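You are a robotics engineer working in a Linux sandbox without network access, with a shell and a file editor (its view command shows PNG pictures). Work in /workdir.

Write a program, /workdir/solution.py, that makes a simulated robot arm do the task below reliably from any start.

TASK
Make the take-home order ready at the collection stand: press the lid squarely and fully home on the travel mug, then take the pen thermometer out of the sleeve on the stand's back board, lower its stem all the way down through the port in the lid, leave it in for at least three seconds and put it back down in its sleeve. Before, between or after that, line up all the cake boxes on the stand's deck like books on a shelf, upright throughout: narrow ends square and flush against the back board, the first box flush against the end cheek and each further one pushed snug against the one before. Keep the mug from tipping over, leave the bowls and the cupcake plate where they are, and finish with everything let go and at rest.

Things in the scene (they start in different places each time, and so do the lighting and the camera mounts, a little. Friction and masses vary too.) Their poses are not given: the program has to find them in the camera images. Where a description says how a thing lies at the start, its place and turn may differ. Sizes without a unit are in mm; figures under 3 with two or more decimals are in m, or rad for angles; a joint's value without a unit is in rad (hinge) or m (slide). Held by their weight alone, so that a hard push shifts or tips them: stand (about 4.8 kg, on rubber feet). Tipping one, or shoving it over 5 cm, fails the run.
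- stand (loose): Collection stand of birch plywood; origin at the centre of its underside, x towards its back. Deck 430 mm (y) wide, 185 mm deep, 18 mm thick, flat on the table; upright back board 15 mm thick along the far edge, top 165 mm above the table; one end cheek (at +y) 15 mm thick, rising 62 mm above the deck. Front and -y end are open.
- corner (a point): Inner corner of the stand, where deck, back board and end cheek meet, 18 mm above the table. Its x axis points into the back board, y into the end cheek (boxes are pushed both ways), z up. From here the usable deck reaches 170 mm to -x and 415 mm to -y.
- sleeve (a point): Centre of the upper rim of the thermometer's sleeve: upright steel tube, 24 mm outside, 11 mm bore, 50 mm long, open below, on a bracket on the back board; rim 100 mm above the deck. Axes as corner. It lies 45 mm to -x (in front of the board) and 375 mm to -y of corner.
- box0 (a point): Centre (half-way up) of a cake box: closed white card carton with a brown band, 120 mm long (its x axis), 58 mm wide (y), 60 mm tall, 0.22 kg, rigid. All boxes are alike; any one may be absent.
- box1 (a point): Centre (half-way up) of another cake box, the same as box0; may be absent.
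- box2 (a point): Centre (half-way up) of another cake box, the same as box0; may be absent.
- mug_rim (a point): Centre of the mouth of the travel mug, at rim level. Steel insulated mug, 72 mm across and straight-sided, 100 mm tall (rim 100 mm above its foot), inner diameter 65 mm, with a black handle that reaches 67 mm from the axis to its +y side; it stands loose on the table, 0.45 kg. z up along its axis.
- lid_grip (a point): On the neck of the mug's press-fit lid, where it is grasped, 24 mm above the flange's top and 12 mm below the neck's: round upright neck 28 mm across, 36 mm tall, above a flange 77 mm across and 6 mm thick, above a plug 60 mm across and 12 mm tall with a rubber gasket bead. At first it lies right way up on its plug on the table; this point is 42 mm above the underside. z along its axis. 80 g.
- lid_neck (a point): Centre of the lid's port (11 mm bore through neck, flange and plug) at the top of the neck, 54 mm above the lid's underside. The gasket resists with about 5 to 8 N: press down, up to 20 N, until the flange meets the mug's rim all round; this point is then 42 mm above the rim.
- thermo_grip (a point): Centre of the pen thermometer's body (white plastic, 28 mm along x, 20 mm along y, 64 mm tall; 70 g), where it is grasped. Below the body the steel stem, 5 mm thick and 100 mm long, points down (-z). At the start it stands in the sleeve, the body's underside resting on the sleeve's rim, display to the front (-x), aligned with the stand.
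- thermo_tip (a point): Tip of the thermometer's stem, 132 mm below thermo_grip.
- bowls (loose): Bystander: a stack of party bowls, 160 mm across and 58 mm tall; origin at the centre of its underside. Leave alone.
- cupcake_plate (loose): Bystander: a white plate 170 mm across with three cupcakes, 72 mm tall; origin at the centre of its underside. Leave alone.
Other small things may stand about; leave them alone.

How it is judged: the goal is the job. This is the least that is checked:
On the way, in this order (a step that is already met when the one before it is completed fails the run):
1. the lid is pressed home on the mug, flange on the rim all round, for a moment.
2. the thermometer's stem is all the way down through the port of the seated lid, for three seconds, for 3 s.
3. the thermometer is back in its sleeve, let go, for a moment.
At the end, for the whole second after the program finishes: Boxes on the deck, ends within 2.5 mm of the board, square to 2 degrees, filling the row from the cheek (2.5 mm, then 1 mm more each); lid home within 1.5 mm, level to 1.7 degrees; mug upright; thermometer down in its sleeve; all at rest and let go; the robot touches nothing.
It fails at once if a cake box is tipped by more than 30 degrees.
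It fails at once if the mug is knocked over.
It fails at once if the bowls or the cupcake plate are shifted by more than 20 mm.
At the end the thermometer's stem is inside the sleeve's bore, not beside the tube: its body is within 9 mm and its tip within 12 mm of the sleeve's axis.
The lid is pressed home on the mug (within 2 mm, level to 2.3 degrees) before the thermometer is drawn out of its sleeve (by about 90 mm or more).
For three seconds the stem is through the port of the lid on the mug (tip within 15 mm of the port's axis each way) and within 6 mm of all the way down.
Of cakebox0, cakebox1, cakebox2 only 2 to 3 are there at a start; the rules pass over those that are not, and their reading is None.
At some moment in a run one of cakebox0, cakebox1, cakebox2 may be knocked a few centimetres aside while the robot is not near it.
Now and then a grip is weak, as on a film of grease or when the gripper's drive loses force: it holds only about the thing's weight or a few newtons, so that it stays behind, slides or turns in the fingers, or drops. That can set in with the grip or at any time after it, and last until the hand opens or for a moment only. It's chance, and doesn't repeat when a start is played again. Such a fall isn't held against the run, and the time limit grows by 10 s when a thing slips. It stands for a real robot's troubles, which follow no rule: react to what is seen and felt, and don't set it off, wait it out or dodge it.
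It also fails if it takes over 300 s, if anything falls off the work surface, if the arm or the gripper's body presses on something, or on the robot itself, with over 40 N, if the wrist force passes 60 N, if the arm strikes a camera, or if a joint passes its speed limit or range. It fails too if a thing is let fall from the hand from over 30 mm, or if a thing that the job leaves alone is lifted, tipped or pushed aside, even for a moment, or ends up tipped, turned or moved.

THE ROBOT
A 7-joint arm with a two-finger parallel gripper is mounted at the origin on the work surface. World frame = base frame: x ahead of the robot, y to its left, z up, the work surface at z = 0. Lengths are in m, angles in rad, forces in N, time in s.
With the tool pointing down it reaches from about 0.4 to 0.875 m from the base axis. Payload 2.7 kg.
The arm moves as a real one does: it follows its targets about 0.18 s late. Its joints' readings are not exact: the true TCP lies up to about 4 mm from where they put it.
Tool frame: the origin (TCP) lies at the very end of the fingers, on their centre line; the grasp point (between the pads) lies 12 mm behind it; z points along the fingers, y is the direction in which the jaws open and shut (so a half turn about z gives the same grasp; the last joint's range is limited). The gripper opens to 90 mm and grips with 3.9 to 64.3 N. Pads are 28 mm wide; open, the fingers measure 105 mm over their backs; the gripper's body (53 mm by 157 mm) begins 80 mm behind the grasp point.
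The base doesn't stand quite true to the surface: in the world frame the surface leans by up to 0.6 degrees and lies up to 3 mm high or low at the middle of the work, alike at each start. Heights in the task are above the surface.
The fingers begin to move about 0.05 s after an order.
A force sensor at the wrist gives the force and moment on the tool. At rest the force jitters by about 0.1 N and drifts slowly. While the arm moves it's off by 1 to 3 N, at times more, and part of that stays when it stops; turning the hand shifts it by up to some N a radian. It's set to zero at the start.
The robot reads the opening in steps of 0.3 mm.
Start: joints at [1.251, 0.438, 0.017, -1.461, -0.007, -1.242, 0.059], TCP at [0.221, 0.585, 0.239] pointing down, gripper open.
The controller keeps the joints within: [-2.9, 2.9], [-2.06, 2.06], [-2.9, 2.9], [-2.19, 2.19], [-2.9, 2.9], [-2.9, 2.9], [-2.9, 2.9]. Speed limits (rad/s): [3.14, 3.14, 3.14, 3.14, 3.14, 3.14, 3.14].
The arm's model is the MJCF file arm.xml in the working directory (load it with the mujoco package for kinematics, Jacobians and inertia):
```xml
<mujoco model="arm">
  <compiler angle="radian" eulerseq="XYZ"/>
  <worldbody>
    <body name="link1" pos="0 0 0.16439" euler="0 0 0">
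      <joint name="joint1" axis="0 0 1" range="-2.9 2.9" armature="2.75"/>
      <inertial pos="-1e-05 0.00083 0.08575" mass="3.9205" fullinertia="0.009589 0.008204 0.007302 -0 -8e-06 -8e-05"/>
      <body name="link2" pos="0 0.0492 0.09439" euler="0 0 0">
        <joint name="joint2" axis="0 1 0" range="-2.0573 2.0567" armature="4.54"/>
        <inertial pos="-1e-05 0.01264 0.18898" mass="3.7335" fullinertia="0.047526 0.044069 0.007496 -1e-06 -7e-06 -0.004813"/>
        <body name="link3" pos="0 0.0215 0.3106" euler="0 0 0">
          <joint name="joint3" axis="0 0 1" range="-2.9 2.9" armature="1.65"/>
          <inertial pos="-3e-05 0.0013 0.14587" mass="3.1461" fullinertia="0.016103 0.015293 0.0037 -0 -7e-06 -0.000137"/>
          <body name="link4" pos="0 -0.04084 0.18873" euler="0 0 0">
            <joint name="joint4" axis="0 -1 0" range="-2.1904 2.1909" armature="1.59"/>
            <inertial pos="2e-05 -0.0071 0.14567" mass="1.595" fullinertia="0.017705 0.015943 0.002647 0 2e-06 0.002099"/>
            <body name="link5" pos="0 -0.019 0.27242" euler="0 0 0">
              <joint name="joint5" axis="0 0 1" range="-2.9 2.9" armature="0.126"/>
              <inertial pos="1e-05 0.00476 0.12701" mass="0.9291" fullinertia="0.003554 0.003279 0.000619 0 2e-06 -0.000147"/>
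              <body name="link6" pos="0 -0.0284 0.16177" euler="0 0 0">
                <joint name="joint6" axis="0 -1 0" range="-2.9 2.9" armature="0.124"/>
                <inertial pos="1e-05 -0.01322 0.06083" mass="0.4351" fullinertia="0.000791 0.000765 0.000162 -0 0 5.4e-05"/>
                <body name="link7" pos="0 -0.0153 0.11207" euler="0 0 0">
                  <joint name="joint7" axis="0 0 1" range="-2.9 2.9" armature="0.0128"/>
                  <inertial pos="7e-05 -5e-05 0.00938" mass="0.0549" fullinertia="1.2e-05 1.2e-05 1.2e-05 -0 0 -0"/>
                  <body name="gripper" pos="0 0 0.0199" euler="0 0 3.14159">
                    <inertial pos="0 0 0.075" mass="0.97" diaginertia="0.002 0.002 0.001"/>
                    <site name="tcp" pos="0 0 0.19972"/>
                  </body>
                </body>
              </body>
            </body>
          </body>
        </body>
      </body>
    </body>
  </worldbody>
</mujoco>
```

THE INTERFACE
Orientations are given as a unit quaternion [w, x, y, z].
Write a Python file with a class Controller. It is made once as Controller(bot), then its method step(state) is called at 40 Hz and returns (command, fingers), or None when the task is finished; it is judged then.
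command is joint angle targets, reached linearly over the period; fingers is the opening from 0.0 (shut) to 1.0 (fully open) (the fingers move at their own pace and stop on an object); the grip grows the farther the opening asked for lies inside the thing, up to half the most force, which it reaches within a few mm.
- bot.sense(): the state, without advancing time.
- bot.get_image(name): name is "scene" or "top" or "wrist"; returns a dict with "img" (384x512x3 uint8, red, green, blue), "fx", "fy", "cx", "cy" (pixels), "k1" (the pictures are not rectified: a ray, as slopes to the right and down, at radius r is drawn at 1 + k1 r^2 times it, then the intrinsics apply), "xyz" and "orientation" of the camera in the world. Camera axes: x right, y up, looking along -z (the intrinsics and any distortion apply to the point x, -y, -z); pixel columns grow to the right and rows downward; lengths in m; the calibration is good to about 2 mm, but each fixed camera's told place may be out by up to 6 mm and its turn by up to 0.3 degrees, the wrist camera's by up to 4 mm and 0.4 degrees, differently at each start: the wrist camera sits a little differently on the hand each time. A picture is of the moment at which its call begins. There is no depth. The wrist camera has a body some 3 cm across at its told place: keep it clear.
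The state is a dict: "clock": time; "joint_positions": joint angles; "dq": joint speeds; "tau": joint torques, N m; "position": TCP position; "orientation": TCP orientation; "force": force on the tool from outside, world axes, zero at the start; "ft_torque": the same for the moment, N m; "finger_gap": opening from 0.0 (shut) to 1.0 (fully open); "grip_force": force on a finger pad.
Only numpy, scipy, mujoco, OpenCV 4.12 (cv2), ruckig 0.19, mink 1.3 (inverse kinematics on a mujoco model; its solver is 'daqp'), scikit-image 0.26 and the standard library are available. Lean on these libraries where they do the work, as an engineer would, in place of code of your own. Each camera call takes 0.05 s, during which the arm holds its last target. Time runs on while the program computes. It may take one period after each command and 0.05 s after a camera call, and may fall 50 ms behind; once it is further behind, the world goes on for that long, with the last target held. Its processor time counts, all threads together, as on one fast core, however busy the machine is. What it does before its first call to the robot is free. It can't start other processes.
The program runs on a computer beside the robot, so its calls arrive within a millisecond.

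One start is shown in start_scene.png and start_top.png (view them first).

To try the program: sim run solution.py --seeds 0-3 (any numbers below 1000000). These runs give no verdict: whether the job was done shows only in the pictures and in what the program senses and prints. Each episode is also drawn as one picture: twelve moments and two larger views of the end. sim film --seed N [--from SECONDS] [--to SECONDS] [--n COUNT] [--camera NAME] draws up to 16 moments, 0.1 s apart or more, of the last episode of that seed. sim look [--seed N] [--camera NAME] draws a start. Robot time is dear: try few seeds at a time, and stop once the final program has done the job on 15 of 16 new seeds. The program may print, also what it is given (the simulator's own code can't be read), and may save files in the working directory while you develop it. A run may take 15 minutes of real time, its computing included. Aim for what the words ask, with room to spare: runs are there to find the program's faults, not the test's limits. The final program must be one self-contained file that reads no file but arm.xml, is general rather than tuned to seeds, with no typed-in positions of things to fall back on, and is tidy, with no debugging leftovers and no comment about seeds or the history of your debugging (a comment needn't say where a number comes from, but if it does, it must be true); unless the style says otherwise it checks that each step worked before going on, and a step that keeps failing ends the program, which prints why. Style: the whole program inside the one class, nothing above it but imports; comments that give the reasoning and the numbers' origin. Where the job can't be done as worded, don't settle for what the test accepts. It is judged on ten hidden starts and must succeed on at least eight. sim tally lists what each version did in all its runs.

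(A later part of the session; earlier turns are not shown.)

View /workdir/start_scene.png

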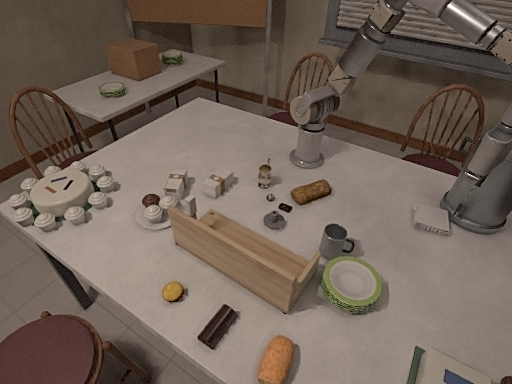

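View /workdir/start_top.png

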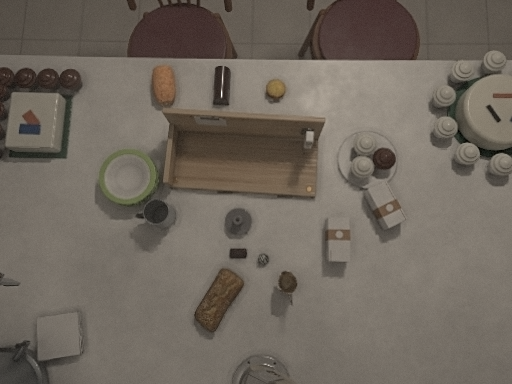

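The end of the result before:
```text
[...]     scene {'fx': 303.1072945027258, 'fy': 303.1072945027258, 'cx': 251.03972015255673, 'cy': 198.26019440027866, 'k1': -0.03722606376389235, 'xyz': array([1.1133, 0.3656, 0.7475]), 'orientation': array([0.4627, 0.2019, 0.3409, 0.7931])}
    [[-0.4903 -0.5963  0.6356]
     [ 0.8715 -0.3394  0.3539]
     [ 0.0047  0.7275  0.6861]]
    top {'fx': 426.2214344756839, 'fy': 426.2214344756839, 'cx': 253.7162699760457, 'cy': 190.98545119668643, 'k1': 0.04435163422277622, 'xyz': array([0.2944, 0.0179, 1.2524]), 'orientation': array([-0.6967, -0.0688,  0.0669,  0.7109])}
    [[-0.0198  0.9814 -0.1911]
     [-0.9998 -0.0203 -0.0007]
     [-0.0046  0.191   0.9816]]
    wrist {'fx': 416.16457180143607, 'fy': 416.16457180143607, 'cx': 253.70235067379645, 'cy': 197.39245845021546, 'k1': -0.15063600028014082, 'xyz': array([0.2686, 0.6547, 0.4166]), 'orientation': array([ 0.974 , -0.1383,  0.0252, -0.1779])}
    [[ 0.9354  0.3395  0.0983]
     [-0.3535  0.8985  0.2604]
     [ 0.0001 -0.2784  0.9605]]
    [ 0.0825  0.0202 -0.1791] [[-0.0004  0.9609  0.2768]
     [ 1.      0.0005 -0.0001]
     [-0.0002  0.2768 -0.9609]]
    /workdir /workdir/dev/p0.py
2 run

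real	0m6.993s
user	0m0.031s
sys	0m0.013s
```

```bash
cd /workdir; cat > dev/p1.py <<'E'
import numpy as np, pickle, time, glob
class Controller:
    def __init__(s,bot):
        s.bot=bot
    def step(s,st):
        D={n:s.bot.get_image(n) for n in ['scene','top','wrist']}
        h=int(abs(D['top']['xyz'][0]*1e7))%100000
        pickle.dump(D,open(f'data/fix_{h:05d}.pkl','wb')); print(h)
        return None
E
time sim run dev/p1.py --seeds 0-23 | grep -v -e peaks -e printed | paste - - ; ls data | wc -l
cat > dev/p2.py <<'E'
import numpy as np, pickle, time, mujoco, mink
from scipy.spatial.transform import Rotation as R
class Controller:
    def __init__(s,bot):
        s.bot=bot
        s.m=mujoco.MjModel.from_xml_path('arm.xml'); s.c=mink.Configuration(s.m)
        s.t=mink.FrameTask('tcp','site',1,1); s.p=mink.PostureTask(s.m,[0,0,.03,0,.03,0,0]); s.p.set_target(np.zeros(7))
        s.g=None;s.f=1.
    def step(s,st):
        s.st=st
        if s.g is None:
            s.q=st['joint_positions'].copy(); s.c.update(s.q); s.x=np.r_[st['position'],1.21]; s.g=s.run()
        try: next(s.g)
        except StopIteration: return None
        return s.q,s.f
    def go(s,x,T):
        a=s.x.copy(); n=int(T*40)
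        for i in range(1,n+1):
            u=i/n; u=u**3*(10-15*u+6*u*u); s.x=a+(np.array(x)-a)*u
            Rm=R.from_euler('z',s.x[3]).as_matrix()@np.diag([1.,-1,-1])
            s.t.set_target(mink.SE3.from_rotation_and_translation(mink.SO3.from_matrix(Rm),s.x[:3]))
            for k in range(3):
                s.c.integrate_inplace(mink.solve_ik(s.c,[s.t,s.p],1.,'daqp',1e-6),1.)
            s.q=s.c.q.copy(); yield
            s.log.append(np.r_[s.st['clock'],s.x,s.st['position'],s.st['force'],s.st['ft_torque']])
        for i in range(20):
            yield
            s.log.append(np.r_[s.st['clock'],s.x,s.st['position'],s.st['force'],s.st['ft_torque']])
    def run(s):
        s.log=[];D=[]
        h=int(abs(s.bot.get_image('top')['xyz'][0]*1e7))%100000
        for x,f in [((.42,.25,.2,.5),1),((.44,.05,.12,0),1),((.44,.05,.25,0),.3),((.6,.08,.28,0),0),((.6,-.1,.28,0),1),((.64,-.17,.22,0),1),((.64,-.17,.22,1.57),1),((.64,.1,.22,1.57),1),((.64,0,.25,-1.57),1),((.45,-.27,.2,-.5),1)]:
            s.f=f
            yield from s.go(x,2 if abs(x[3]-s.x[3])<2 else 3)
            D.append((s.bot.sense(),s.bot.get_image('wrist'),s.bot.get_image('scene')))
            print(np.round(s.st['position']-s.x[:3],4),s.st['force'].round(2),s.q.round(2))
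        pickle.dump((D,np.array(s.log)),open(f'data/sw_{h:05d}.pkl','wb'))
E
time sim run dev/p2.py --seeds 0-1
```

```text
seed 0: ran (1.45 s)	    19636
seed 1: ran (1.45 s)	    43702
seed 2: ran (1.45 s)	    57775
seed 3: ran (1.45 s)	    88033
seed 4: ran (1.45 s)	    54122
seed 5: ran (1.45 s)	    43606
seed 6: ran (1.45 s)	    15170
seed 7: ran (1.45 s)	    12330
seed 8: ran (1.45 s)	    63400
seed 9: ran (1.45 s)	    47166
seed 10: ran (1.45 s)	    11339
seed 11: ran (1.45 s)	    12879
seed 12: ran (1.45 s)	    39863
seed 13: ran (1.45 s)	    86297
seed 14: ran (1.45 s)	    55352
seed 15: ran (1.45 s)	    17669
seed 16: ran (1.45 s)	    52710
seed 17: ran (1.45 s)	    24230
seed 18: ran (1.45 s)	    50116
seed 19: ran (1.45 s)	    79469
seed 20: ran (1.45 s)	    67182
seed 21: ran (1.45 s)	    62517
seed 22: ran (1.45 s)	    89668
seed 23: ran (1.45 s)	    70628
24 run	
24
seed 0: ran (28.35 s)
  peaks (forces smoothed over 0.04 s; joint_speed as a share of its limit): {'wrist_N': 0.84, 'joint_speed': 0.59}
  printed:
    [-0.0001  0.0003  0.0006] [ 3.06 -1.89 -0.24] [ 0.6   0.22 -0.   -1.86 -0.   -1.05  0.1 ]
    [-0.     -0.0002  0.    ] [ 3.88 -4.25 -0.29] [ 0.19  0.24 -0.   -2.06 -0.   -0.83  0.19]
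    [-0.      0.0001 -0.0001] [ 4.35 -4.18 -0.38] [ 0.19  0.09  0.   -1.9  -0.   -1.16  0.19]
    [-0.     -0.0001  0.0001] [ 4.09 -4.43  0.06] [ 0.19  0.38 -0.   -1.45 -0.   -1.31  0.19]
    [ 0.0001  0.0006 -0.    ] [ 4.31 -4.05  0.02] [-0.11  0.38 -0.   -1.44 -0.   -1.31 -0.11]
    [-0.0002 -0.0003  0.0001] [ 3.9  -4.52 -0.07] [-0.21  0.52 -0.   -1.37 -0.   -1.24 -0.21]
    [ 0.0001  0.0002 -0.    ] [-1.79  0.13  0.13] [-0.21  0.52 -0.   -1.37 -0.   -1.24 -1.78]
    [ 0.0001  0.     -0.    ] [-1.78 -0.03 -0.11] [ 0.21  0.5   0.   -1.42  0.   -1.23 -1.36]
    [ 0.0001  0.0002 -0.    ] [  0.13 -10.48   0.02] [ 0.05  0.46  0.   -1.4   0.   -1.28  1.62]
    [0.0004 0.0005 0.0005] [ 3.93 -6.79 -0.21] [-0.48  0.29 -0.   -1.78 -0.   -1.08  0.02]
seed 1: ran (28.35 s)
  peaks (forces smoothed over 0.04 s; joint_speed as a share of its limit): {'wrist_N': 0.84, 'joint_speed': 0.59}
  printed:
    [-0.0001  0.0003  0.0006] [-2.27 -0.45 -0.23] [ 0.6   0.22 -0.   -1.86 -0.   -1.05  0.1 ]
    [-0.     -0.0002  0.    ] [-3.87  0.07  0.4 ] [ 0.19  0.24 -0.   -2.06 -0.   -0.83  0.19]
    [-0.      0.0001 -0.0001] [-4.09 -0.25  0.22] [ 0.19  0.09  0.   -1.9  -0.   -1.16  0.19]
    [-0.     -0.0001  0.0001] [-4.05 -0.25 -0.03] [ 0.19  0.38 -0.   -1.45 -0.   -1.31  0.19]
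    [ 0.0001  0.0006 -0.    ] [-4.09  0.22  0.4 ] [-0.11  0.38 -0.   -1.44 -0.   -1.31 -0.11]
    [-0.0002 -0.0003  0.0001] [-4.01 -0.23 -0.06] [-0.21  0.52 -0.   -1.37 -0.   -1.24 -0.21]
    [ 0.0001  0.0002 -0.    ] [ 0.9   1.18 -0.02] [-0.21  0.52 -0.   -1.37 -0.   -1.24 -1.78]
    [ 0.0001 -0.     -0.    ] [ 0.99  0.78 -0.01] [ 0.21  0.5   0.   -1.42  0.   -1.23 -1.36]
    [ 0.0001  0.0001 -0.    ] [-5.19  4.77  0.31] [ 0.05  0.46  0.   -1.4   0.   -1.28  1.62]
    [0.0003 0.0002 0.0006] [-5.09  1.27  0.14] [-0.48  0.29 -0.   -1.78 -0.   -1.08  0.02]
seed 0 drawn, picture: /workdir/pics/film_28_0.png
seed 1 drawn, picture: /workdir/pics/film_28_1.png
2 run

real	0m42.829s
user	0m0.041s
sys	0m0.016s

real	0m52.383s
user	0m0.039s
sys	0m0.000s
```

```bash
cd /workdir; python -c "
import cv2,numpy as np,pickle
for h in (19636,43702):
  D,L=pickle.load(open(f'data/sw_{h}.pkl','rb'))
  I=[d[1]['img'][...,::-1] for d in D]+[D[5][2]['img'][...,::-1],D[6][2]['img'][...,::-1]]
  cv2.imwrite(f'm{h}.png',np.vstack([np.hstack(I[i:i+3]) for i in range(0,12,3)]))
"; python -c "import matplotlib; print(matplotlib.__version__)"
```

View /workdir/m19636.png

View /workdir/m43702.png

View /workdir/pics/film_28_0.png

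```text
Traceback (most recent call last):
  File "<string>", line 1, in <module>
    import matplotlib; print(matplotlib.__version__)
    ^^^^^^^^^^^^^^^^^
ModuleNotFoundError: No module named 'matplotlib'
```

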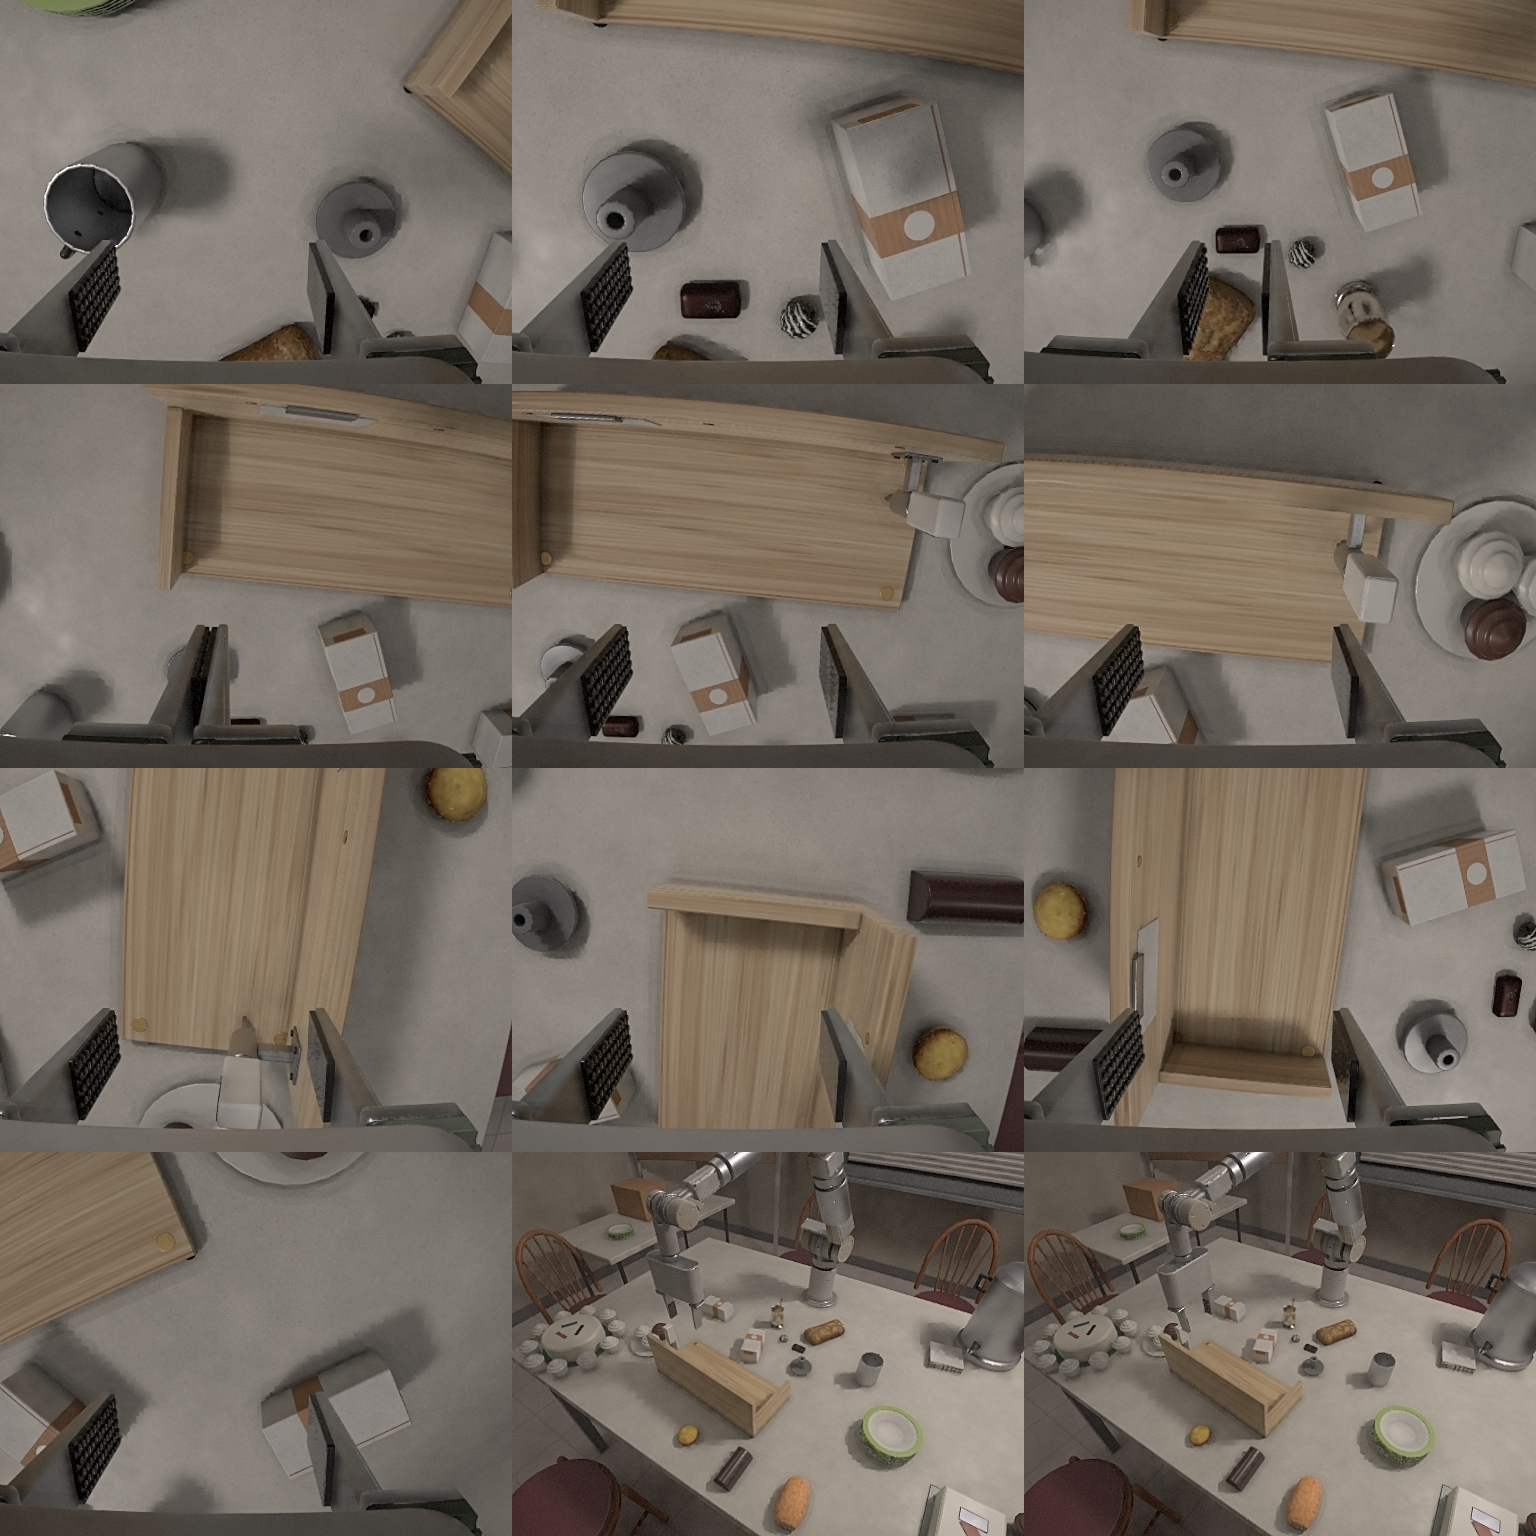

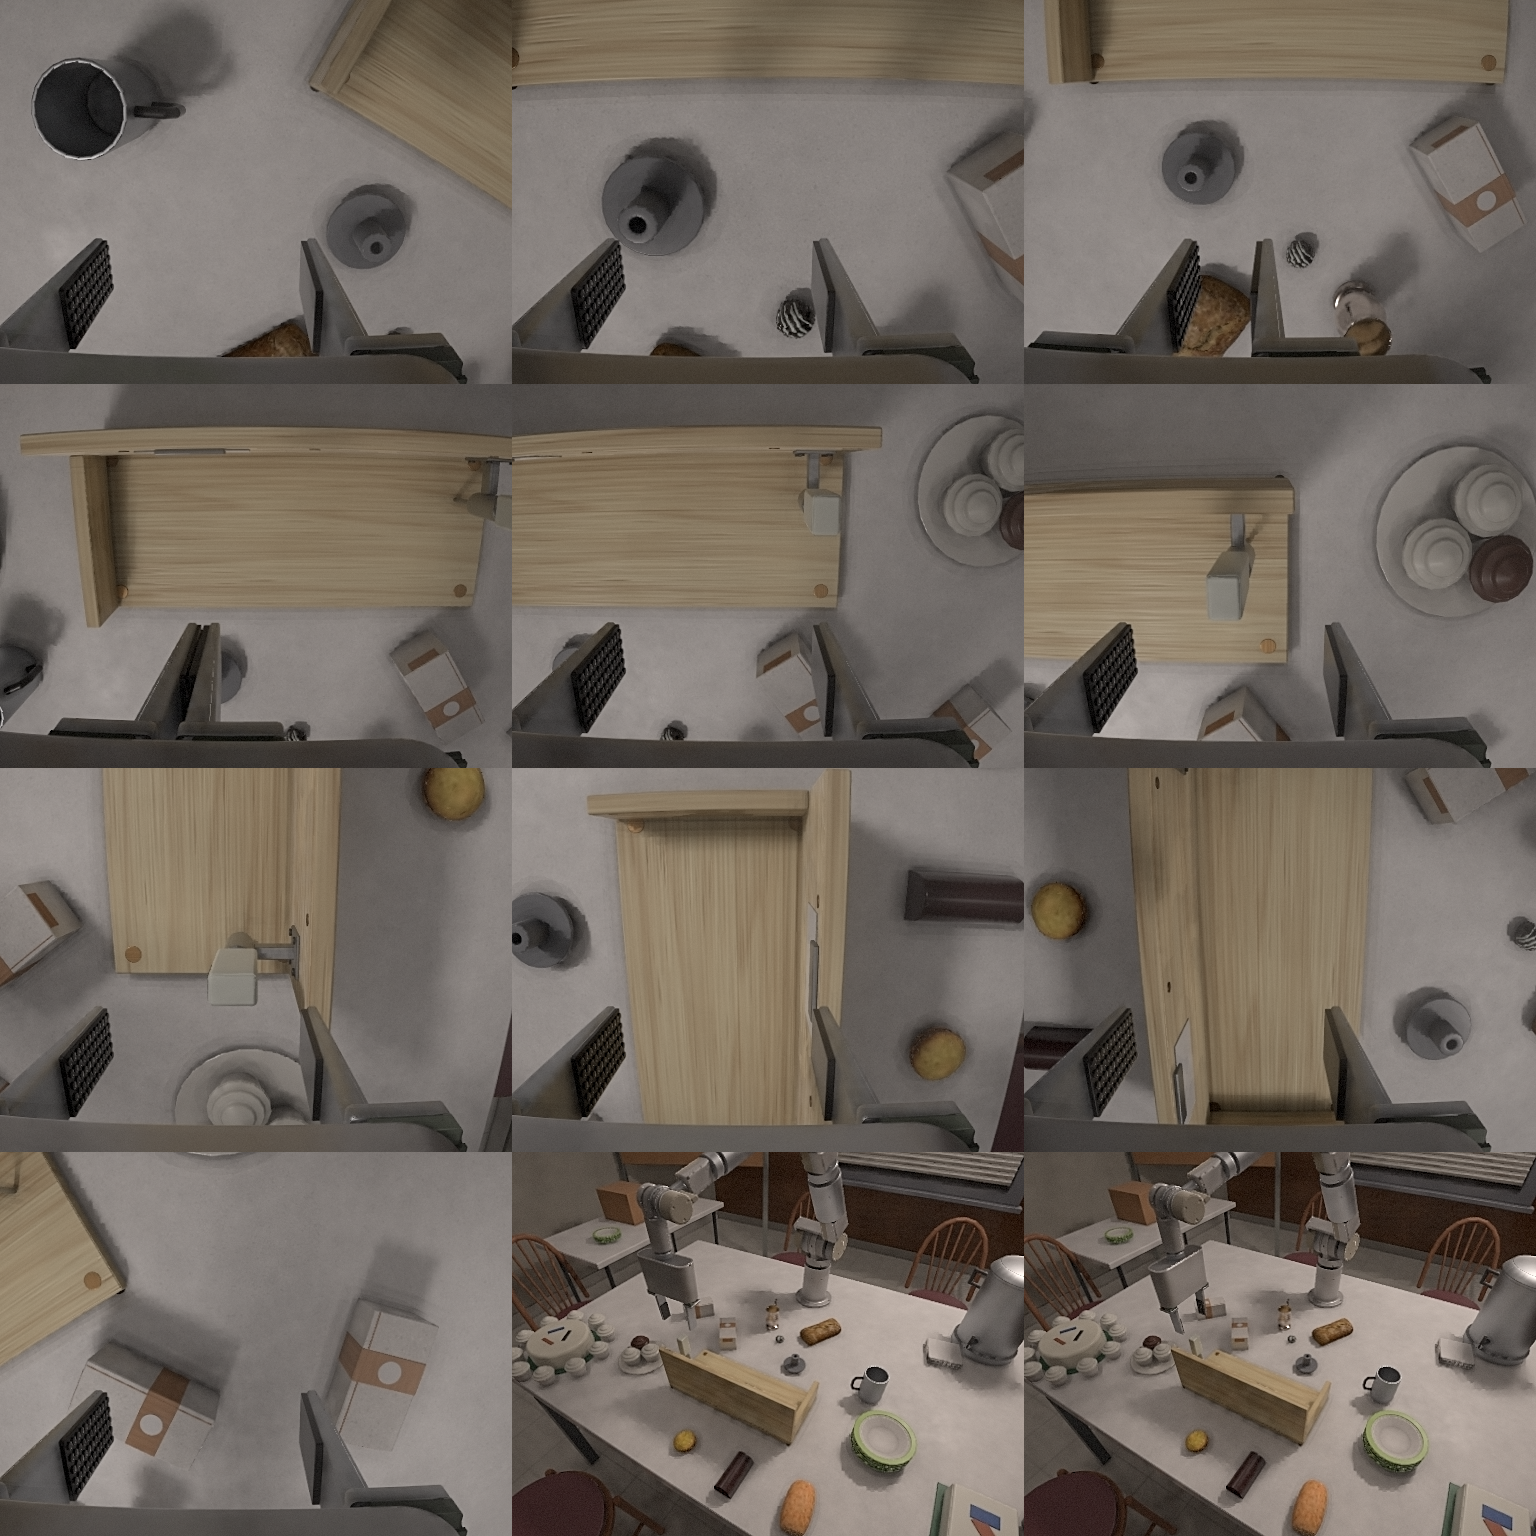

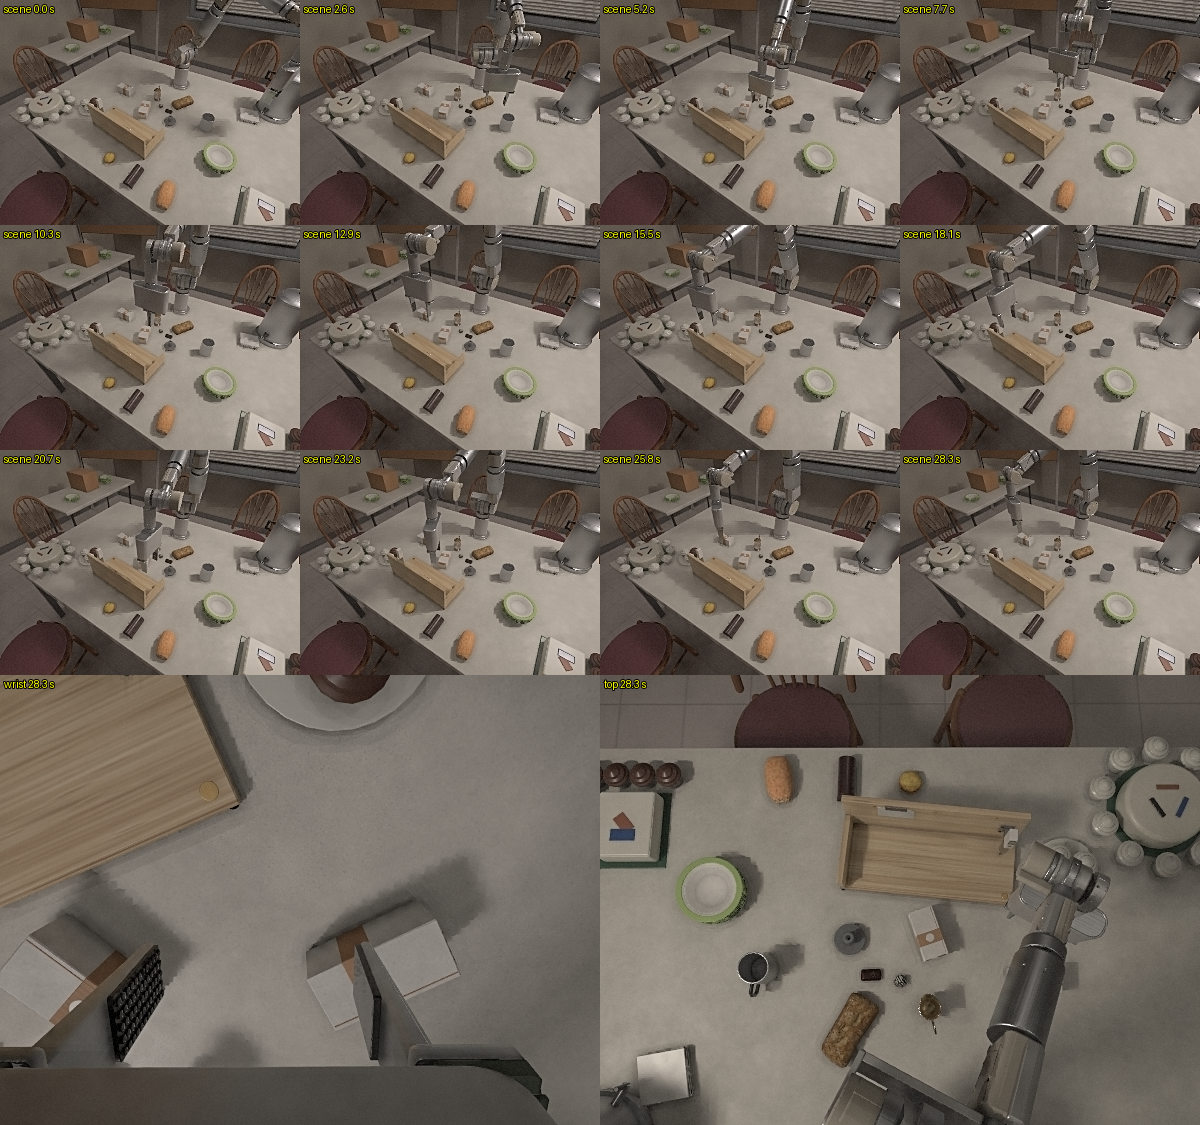

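```bash
cd /workdir; cat > dev/u.py <<'E'
import cv2,numpy as np,pickle
from scipy.spatial.transform import Rotation as R
H=[19636,43702,57775,88033,54122,43606,15170,12330,63400,47166,11339,12879,39863,86297,55352,17669,52710,24230,50116,79469,67182,62517,89668,70628]
def fix(i): return pickle.load(open(f'/workdir/data/fix_{H[i]}.pkl','rb'))
def proj(d,P):
    Rc=R.from_quat(d['orientation'],scalar_first=True).as_matrix()
    p=(P-d['xyz'])@Rc; x=p[...,0]/-p[...,2]; y=p[...,1]/p[...,2]; k=1+d['k1']*(x*x+y*y)
    return np.stack([d['cx']+d['fx']*x*k,d['cy']+d['fy']*y*k],-1)
def ortho(d,x0,x1,y0,y1,z,r):
    X,Y=np.meshgrid(np.arange(x1,x0,-r),np.arange(y1,y0,-r),indexing='ij')
    uv=proj(d,np.stack([X,Y,X*0+z],-1)).astype(np.float32)
    return cv2.remap(d['img'],uv[...,0],uv[...,1],cv2.INTER_CUBIC)
def mont(I,n,f,g=1.4):
    I=list(I)
    while len(I)%n: I.append(I[0]*0)
    cv2.imwrite(f,cv2.convertScaleAbs(np.vstack([np.hstack(I[i:i+n]) for i in range(0,len(I),n)])[...,::-1],alpha=g))
E
cd dev; python -c "
from u import *
mont([ortho(fix(i)['top'],.2,.85,-.62,.5,.06,.0025) for i in range(24)],4,'../m.png')
D,L=pickle.load(open('../data/sw_19636.pkl','rb'));E,L=pickle.load(open('../data/sw_43702.pkl','rb'))
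z=lambda d,x,y,w=200:cv2.resize(d[1]['img'][y:y+w,x:x+w],(600,600),interpolation=cv2.INTER_CUBIC)
mont([z(D[1],280,90,220),z(D[1],50,120,150),z(D[0],30,130,150),z(E[5],130,90,170),z(D[3],130,220,160),z(E[6],180,140,150)],3,'../m2.png')
"
```

View /workdir/m.png

View /workdir/m2.png

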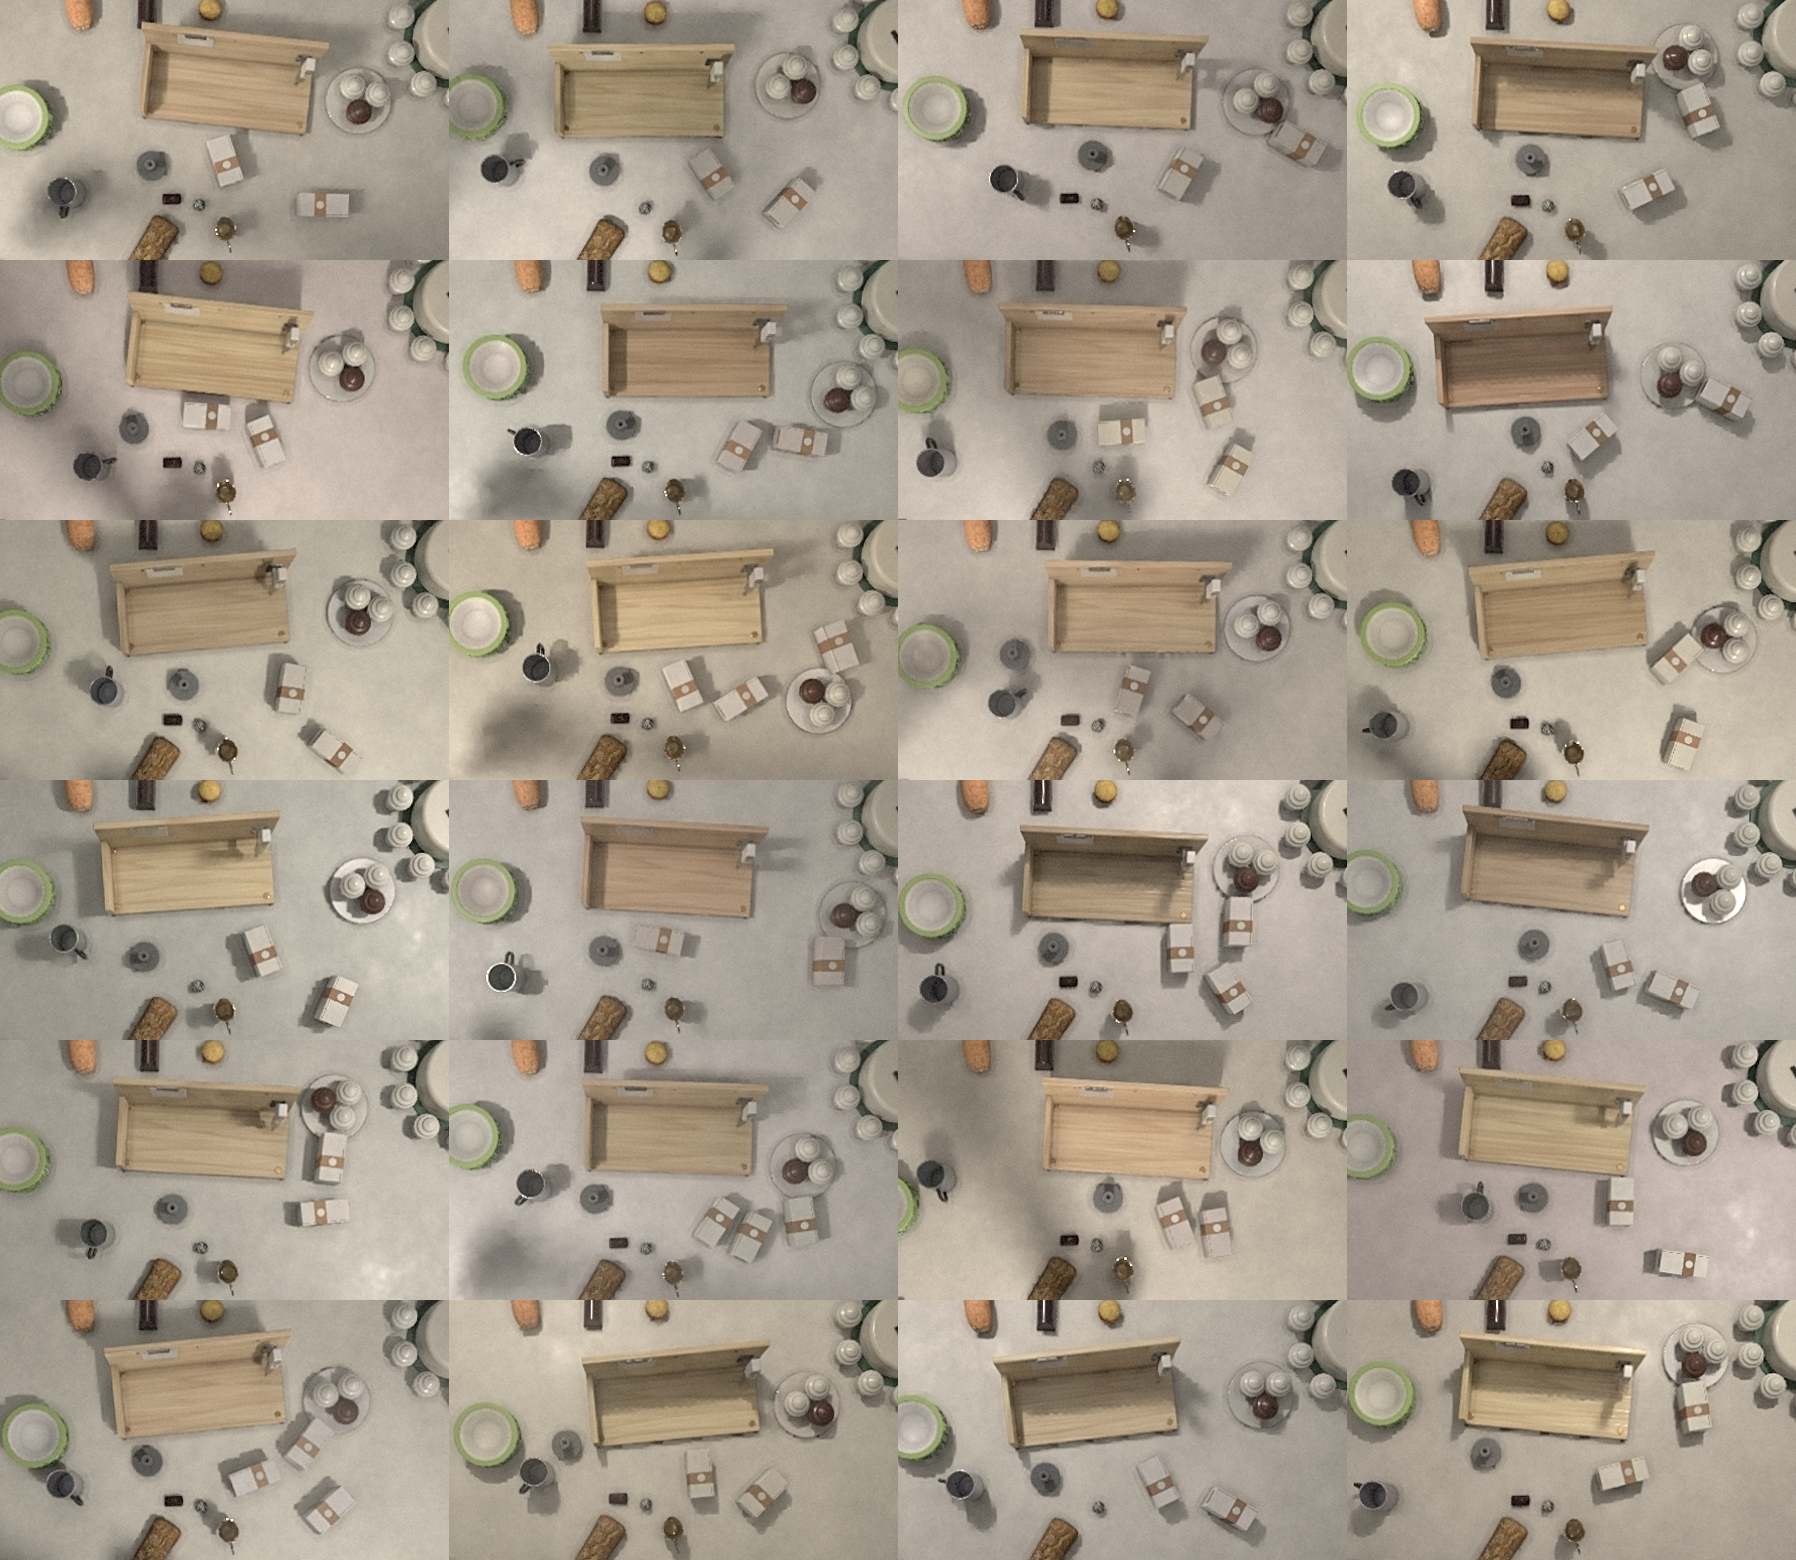

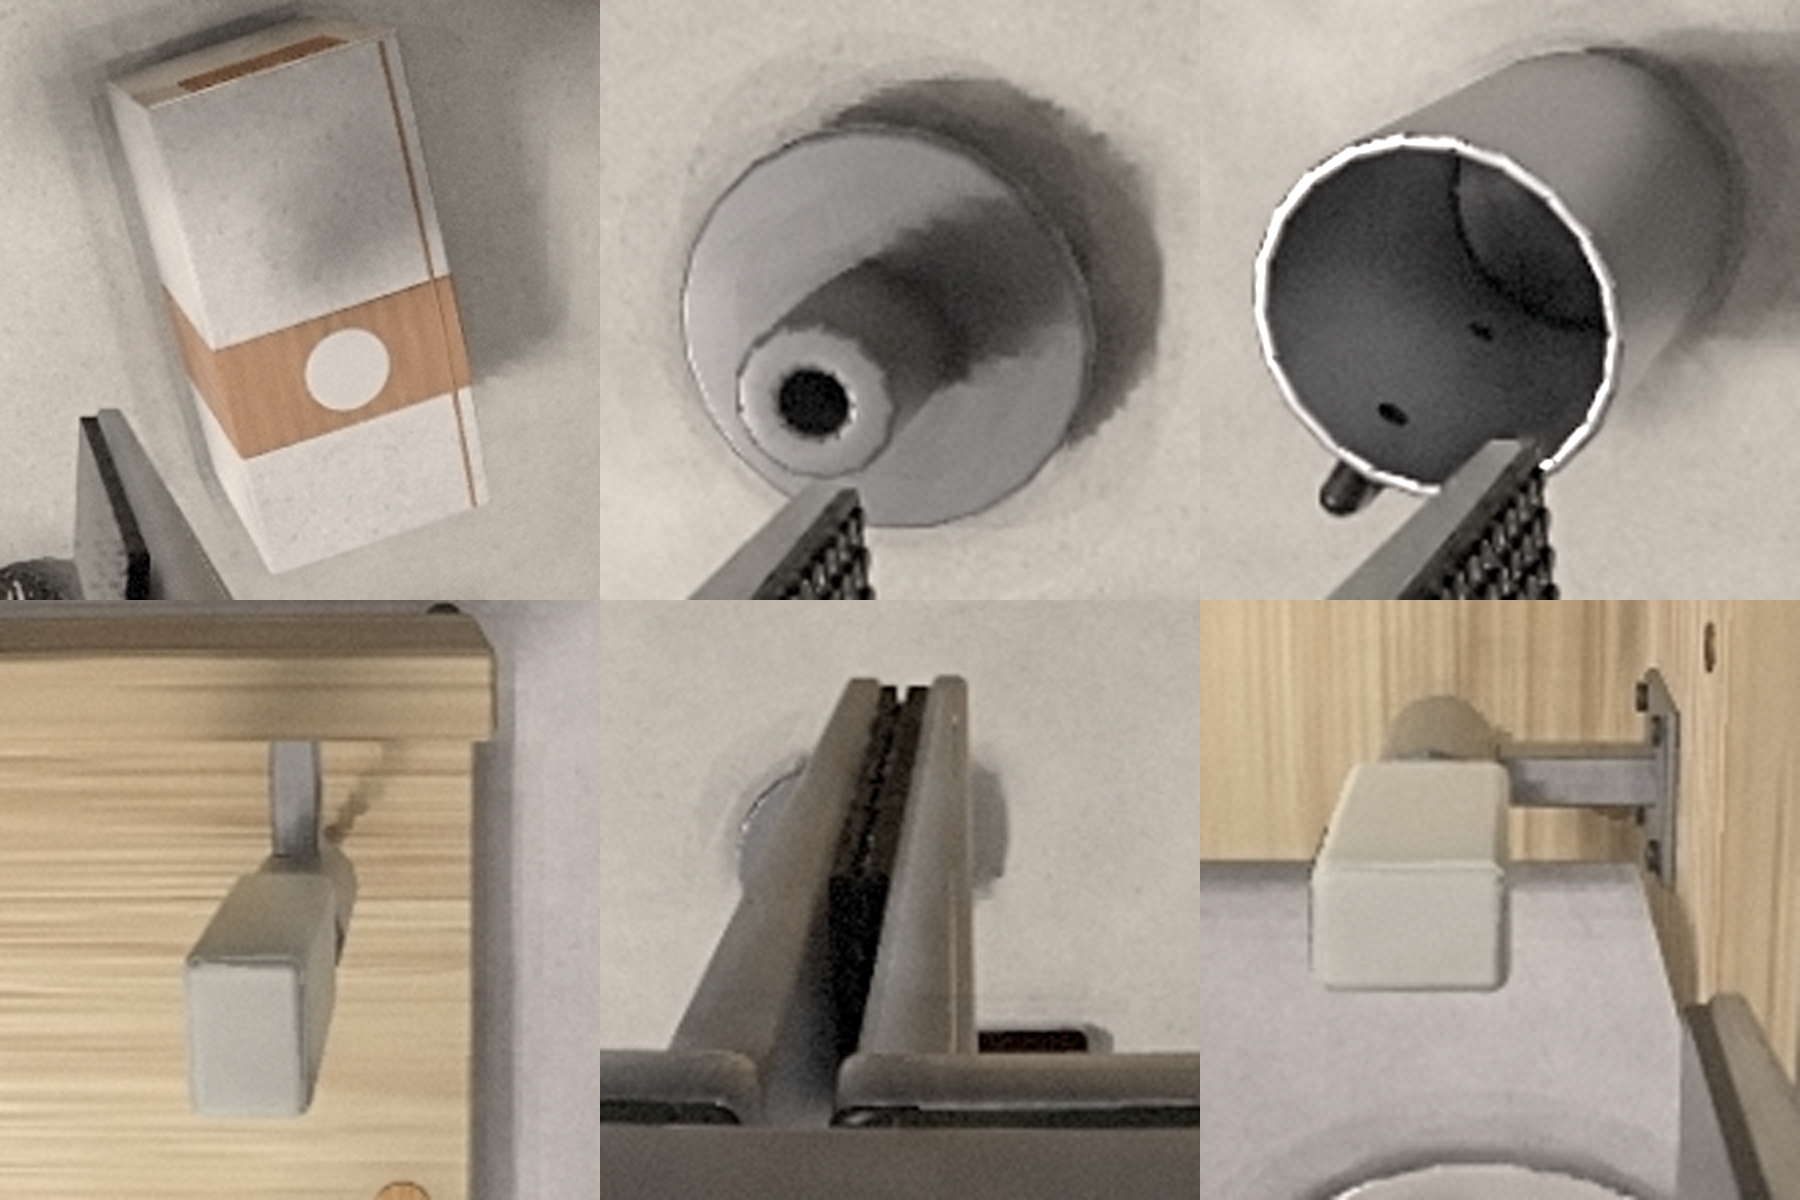

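```bash
cd /workdir/dev; python -c "
from u import *
import mujoco; print(mujoco.__version__, mujoco.mj_multiRay.__doc__)
np.set_printoptions(precision=5,suppress=True,linewidth=150)
D,L=pickle.load(open('../data/sw_19636.pkl','rb'));E,L2=pickle.load(open('../data/sw_43702.pkl','rb'))
for st,w,_ in D:
  Rt=R.from_quat(st['orientation'],scalar_first=True); print(Rt.inv().apply(w['xyz']-st['position']),(Rt.inv()*R.from_quat(w['orientation'],scalar_first=True)).as_rotvec())
print(L[60:104:2,[0,1,2,5,6,7,8,9,10]])
a=ortho(D[1][1],.42,.6,-.15,.03,.06,.00025);b=ortho(E[9][1],.33,.51,-.47,-.29,.06,.00025)
im=D[4][1]['img'].astype(float); c=im[...,0]-im[...,2]
c=cv2.resize(np.clip(c*3,0,255).astype(np.uint8),(960,720))
cv2.imwrite('../m.png',np.hstack([a[:720,:720,::-1],b[:720,:720,::-1],np.dstack([c]*3)[:,:720]]))
"
```

View /workdir/m.png

```text
3.10.0 mj_multiRay(m: mujoco._structs.MjModel, d: mujoco._structs.MjData, pnt: typing.Annotated[numpy.typing.NDArray[numpy.float64], "[3, 1]"], vec: typing.Annotated[numpy.typing.NDArray[numpy.float64], "[m, 1]"], geomgroup: typing.Annotated[numpy.typing.NDArray[numpy.uint8], "[6, 1]"] | None, flg_static: bool, bodyexclude: typing.SupportsInt | typing.SupportsIndex, geomid: typing.Annotated[numpy.typing.NDArray[numpy.int32], "[m, 1]", "flags.writeable"], dist: typing.Annotated[numpy.typing.NDArray[numpy.float64], "[m, 1]", "flags.writeable"], normal: typing.Annotated[numpy.typing.NDArray[numpy.float64], "[m, 1]", "flags.writeable"] | None, nray: typing.SupportsInt | typing.SupportsIndex, cutoff: typing.SupportsFloat | typing.SupportsIndex) -> None

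Intersect multiple rays emanating from a single point, compute normals if given. Similar semantics to mj_ray, but vec, normal and dist are arrays. Geoms further than cutoff are ignored.

[ 0.08249  0.02018 -0.17908] [2.07064 2.0716  0.29219]
[ 0.08249  0.02019 -0.17908] [2.07063 2.07161 0.29218]
[ 0.08249  0.02019 -0.17909] [2.07064 2.07162 0.29218]
[ 0.08248  0.02019 -0.17908] [2.07063 2.07161 0.29219]
[ 0.08249  0.02018 -0.17909] [2.07064 2.0716  0.29219]
[ 0.08249  0.02018 -0.17908] [2.07064 2.0716  0.29219]
[ 0.08249  0.02018 -0.17908] [2.07064 2.07161 0.29218]
[ 0.08248  0.02018 -0.17908] [2.07063 2.0716  0.29219]
[ 0.08249  0.02018 -0.17908] [2.07063 2.07162 0.29219]
[ 0.08249  0.02019 -0.17908] [2.07064 2.07159 0.29218]
[[ 1.575    0.40189  0.28035  0.38012  0.31815  0.20794  2.02039 -1.16463 -0.27005]
 [ 1.625    0.40644  0.27273  0.38684  0.30669  0.20663  3.12093 -0.45668  1.16209]
 [ 1.675    0.41027  0.26631  0.39295  0.29626  0.20544  2.7652  -2.5668  -0.18179]
 [ 1.725    0.41339  0.26108  0.3984   0.28691  0.20436  3.68906 -0.96907 -0.5352 ]
 [ 1.775    0.41582  0.257    0.40318  0.27871  0.20342  2.66627 -0.90575 -0.63591]
 [ 1.825    0.41762  0.25399  0.40728  0.27167  0.2026   3.22921 -1.81624  0.07805]
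 [ 1.875    0.41883  0.25196  0.41071  0.2658   0.20194  3.58742 -2.21915 -0.15982]
 [ 1.925    0.41956  0.25074  0.41353  0.26106  0.20148  4.26089 -1.76908 -0.21289]
 [ 1.975    0.4199   0.25017  0.41571  0.2574   0.20116  3.2992  -2.58541 -0.11249]
 [ 2.025    0.42     0.25001  0.41731  0.25474  0.20095  3.65393 -1.80774 -0.57245]
 [ 2.075    0.42     0.25     0.4184   0.25293  0.20082  3.07445 -2.14996 -0.38201]
 [ 2.125    0.42     0.25     0.41908  0.2518   0.20073  2.70574 -1.83692 -0.28604]
 [ 2.175    0.42     0.25     0.41947  0.25116  0.20068  2.81795 -1.72817 -0.32028]
 [ 2.225    0.42     0.25     0.41968  0.25082  0.20065  2.74144 -1.71646 -0.12507]
 [ 2.275    0.42     0.25     0.41978  0.25064  0.20063  2.87006 -1.51148 -0.10558]
 [ 2.325    0.42     0.25     0.41984  0.25054  0.20062  2.86771 -1.59766 -0.15181]
 [ 2.375    0.42     0.25     0.41987  0.25047  0.20061  2.74992 -1.76176 -0.30075]
 [ 2.425    0.42     0.25     0.4199   0.25041  0.20061  2.80161 -1.62328 -0.32425]
 [ 2.475    0.42     0.25     0.41993  0.25036  0.2006   2.80684 -1.66988 -0.33824]
 [ 2.525    0.42     0.25     0.41995  0.25031  0.2006   2.79552 -1.76938 -0.2463 ]
 [ 2.675    0.42     0.25     0.41984  0.25043  0.20056  3.15216 -1.63365 -0.25475]
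 [ 2.725    0.42001  0.2499   0.4199   0.25029  0.20056  3.14729 -1.44816 -0.62828]]
```

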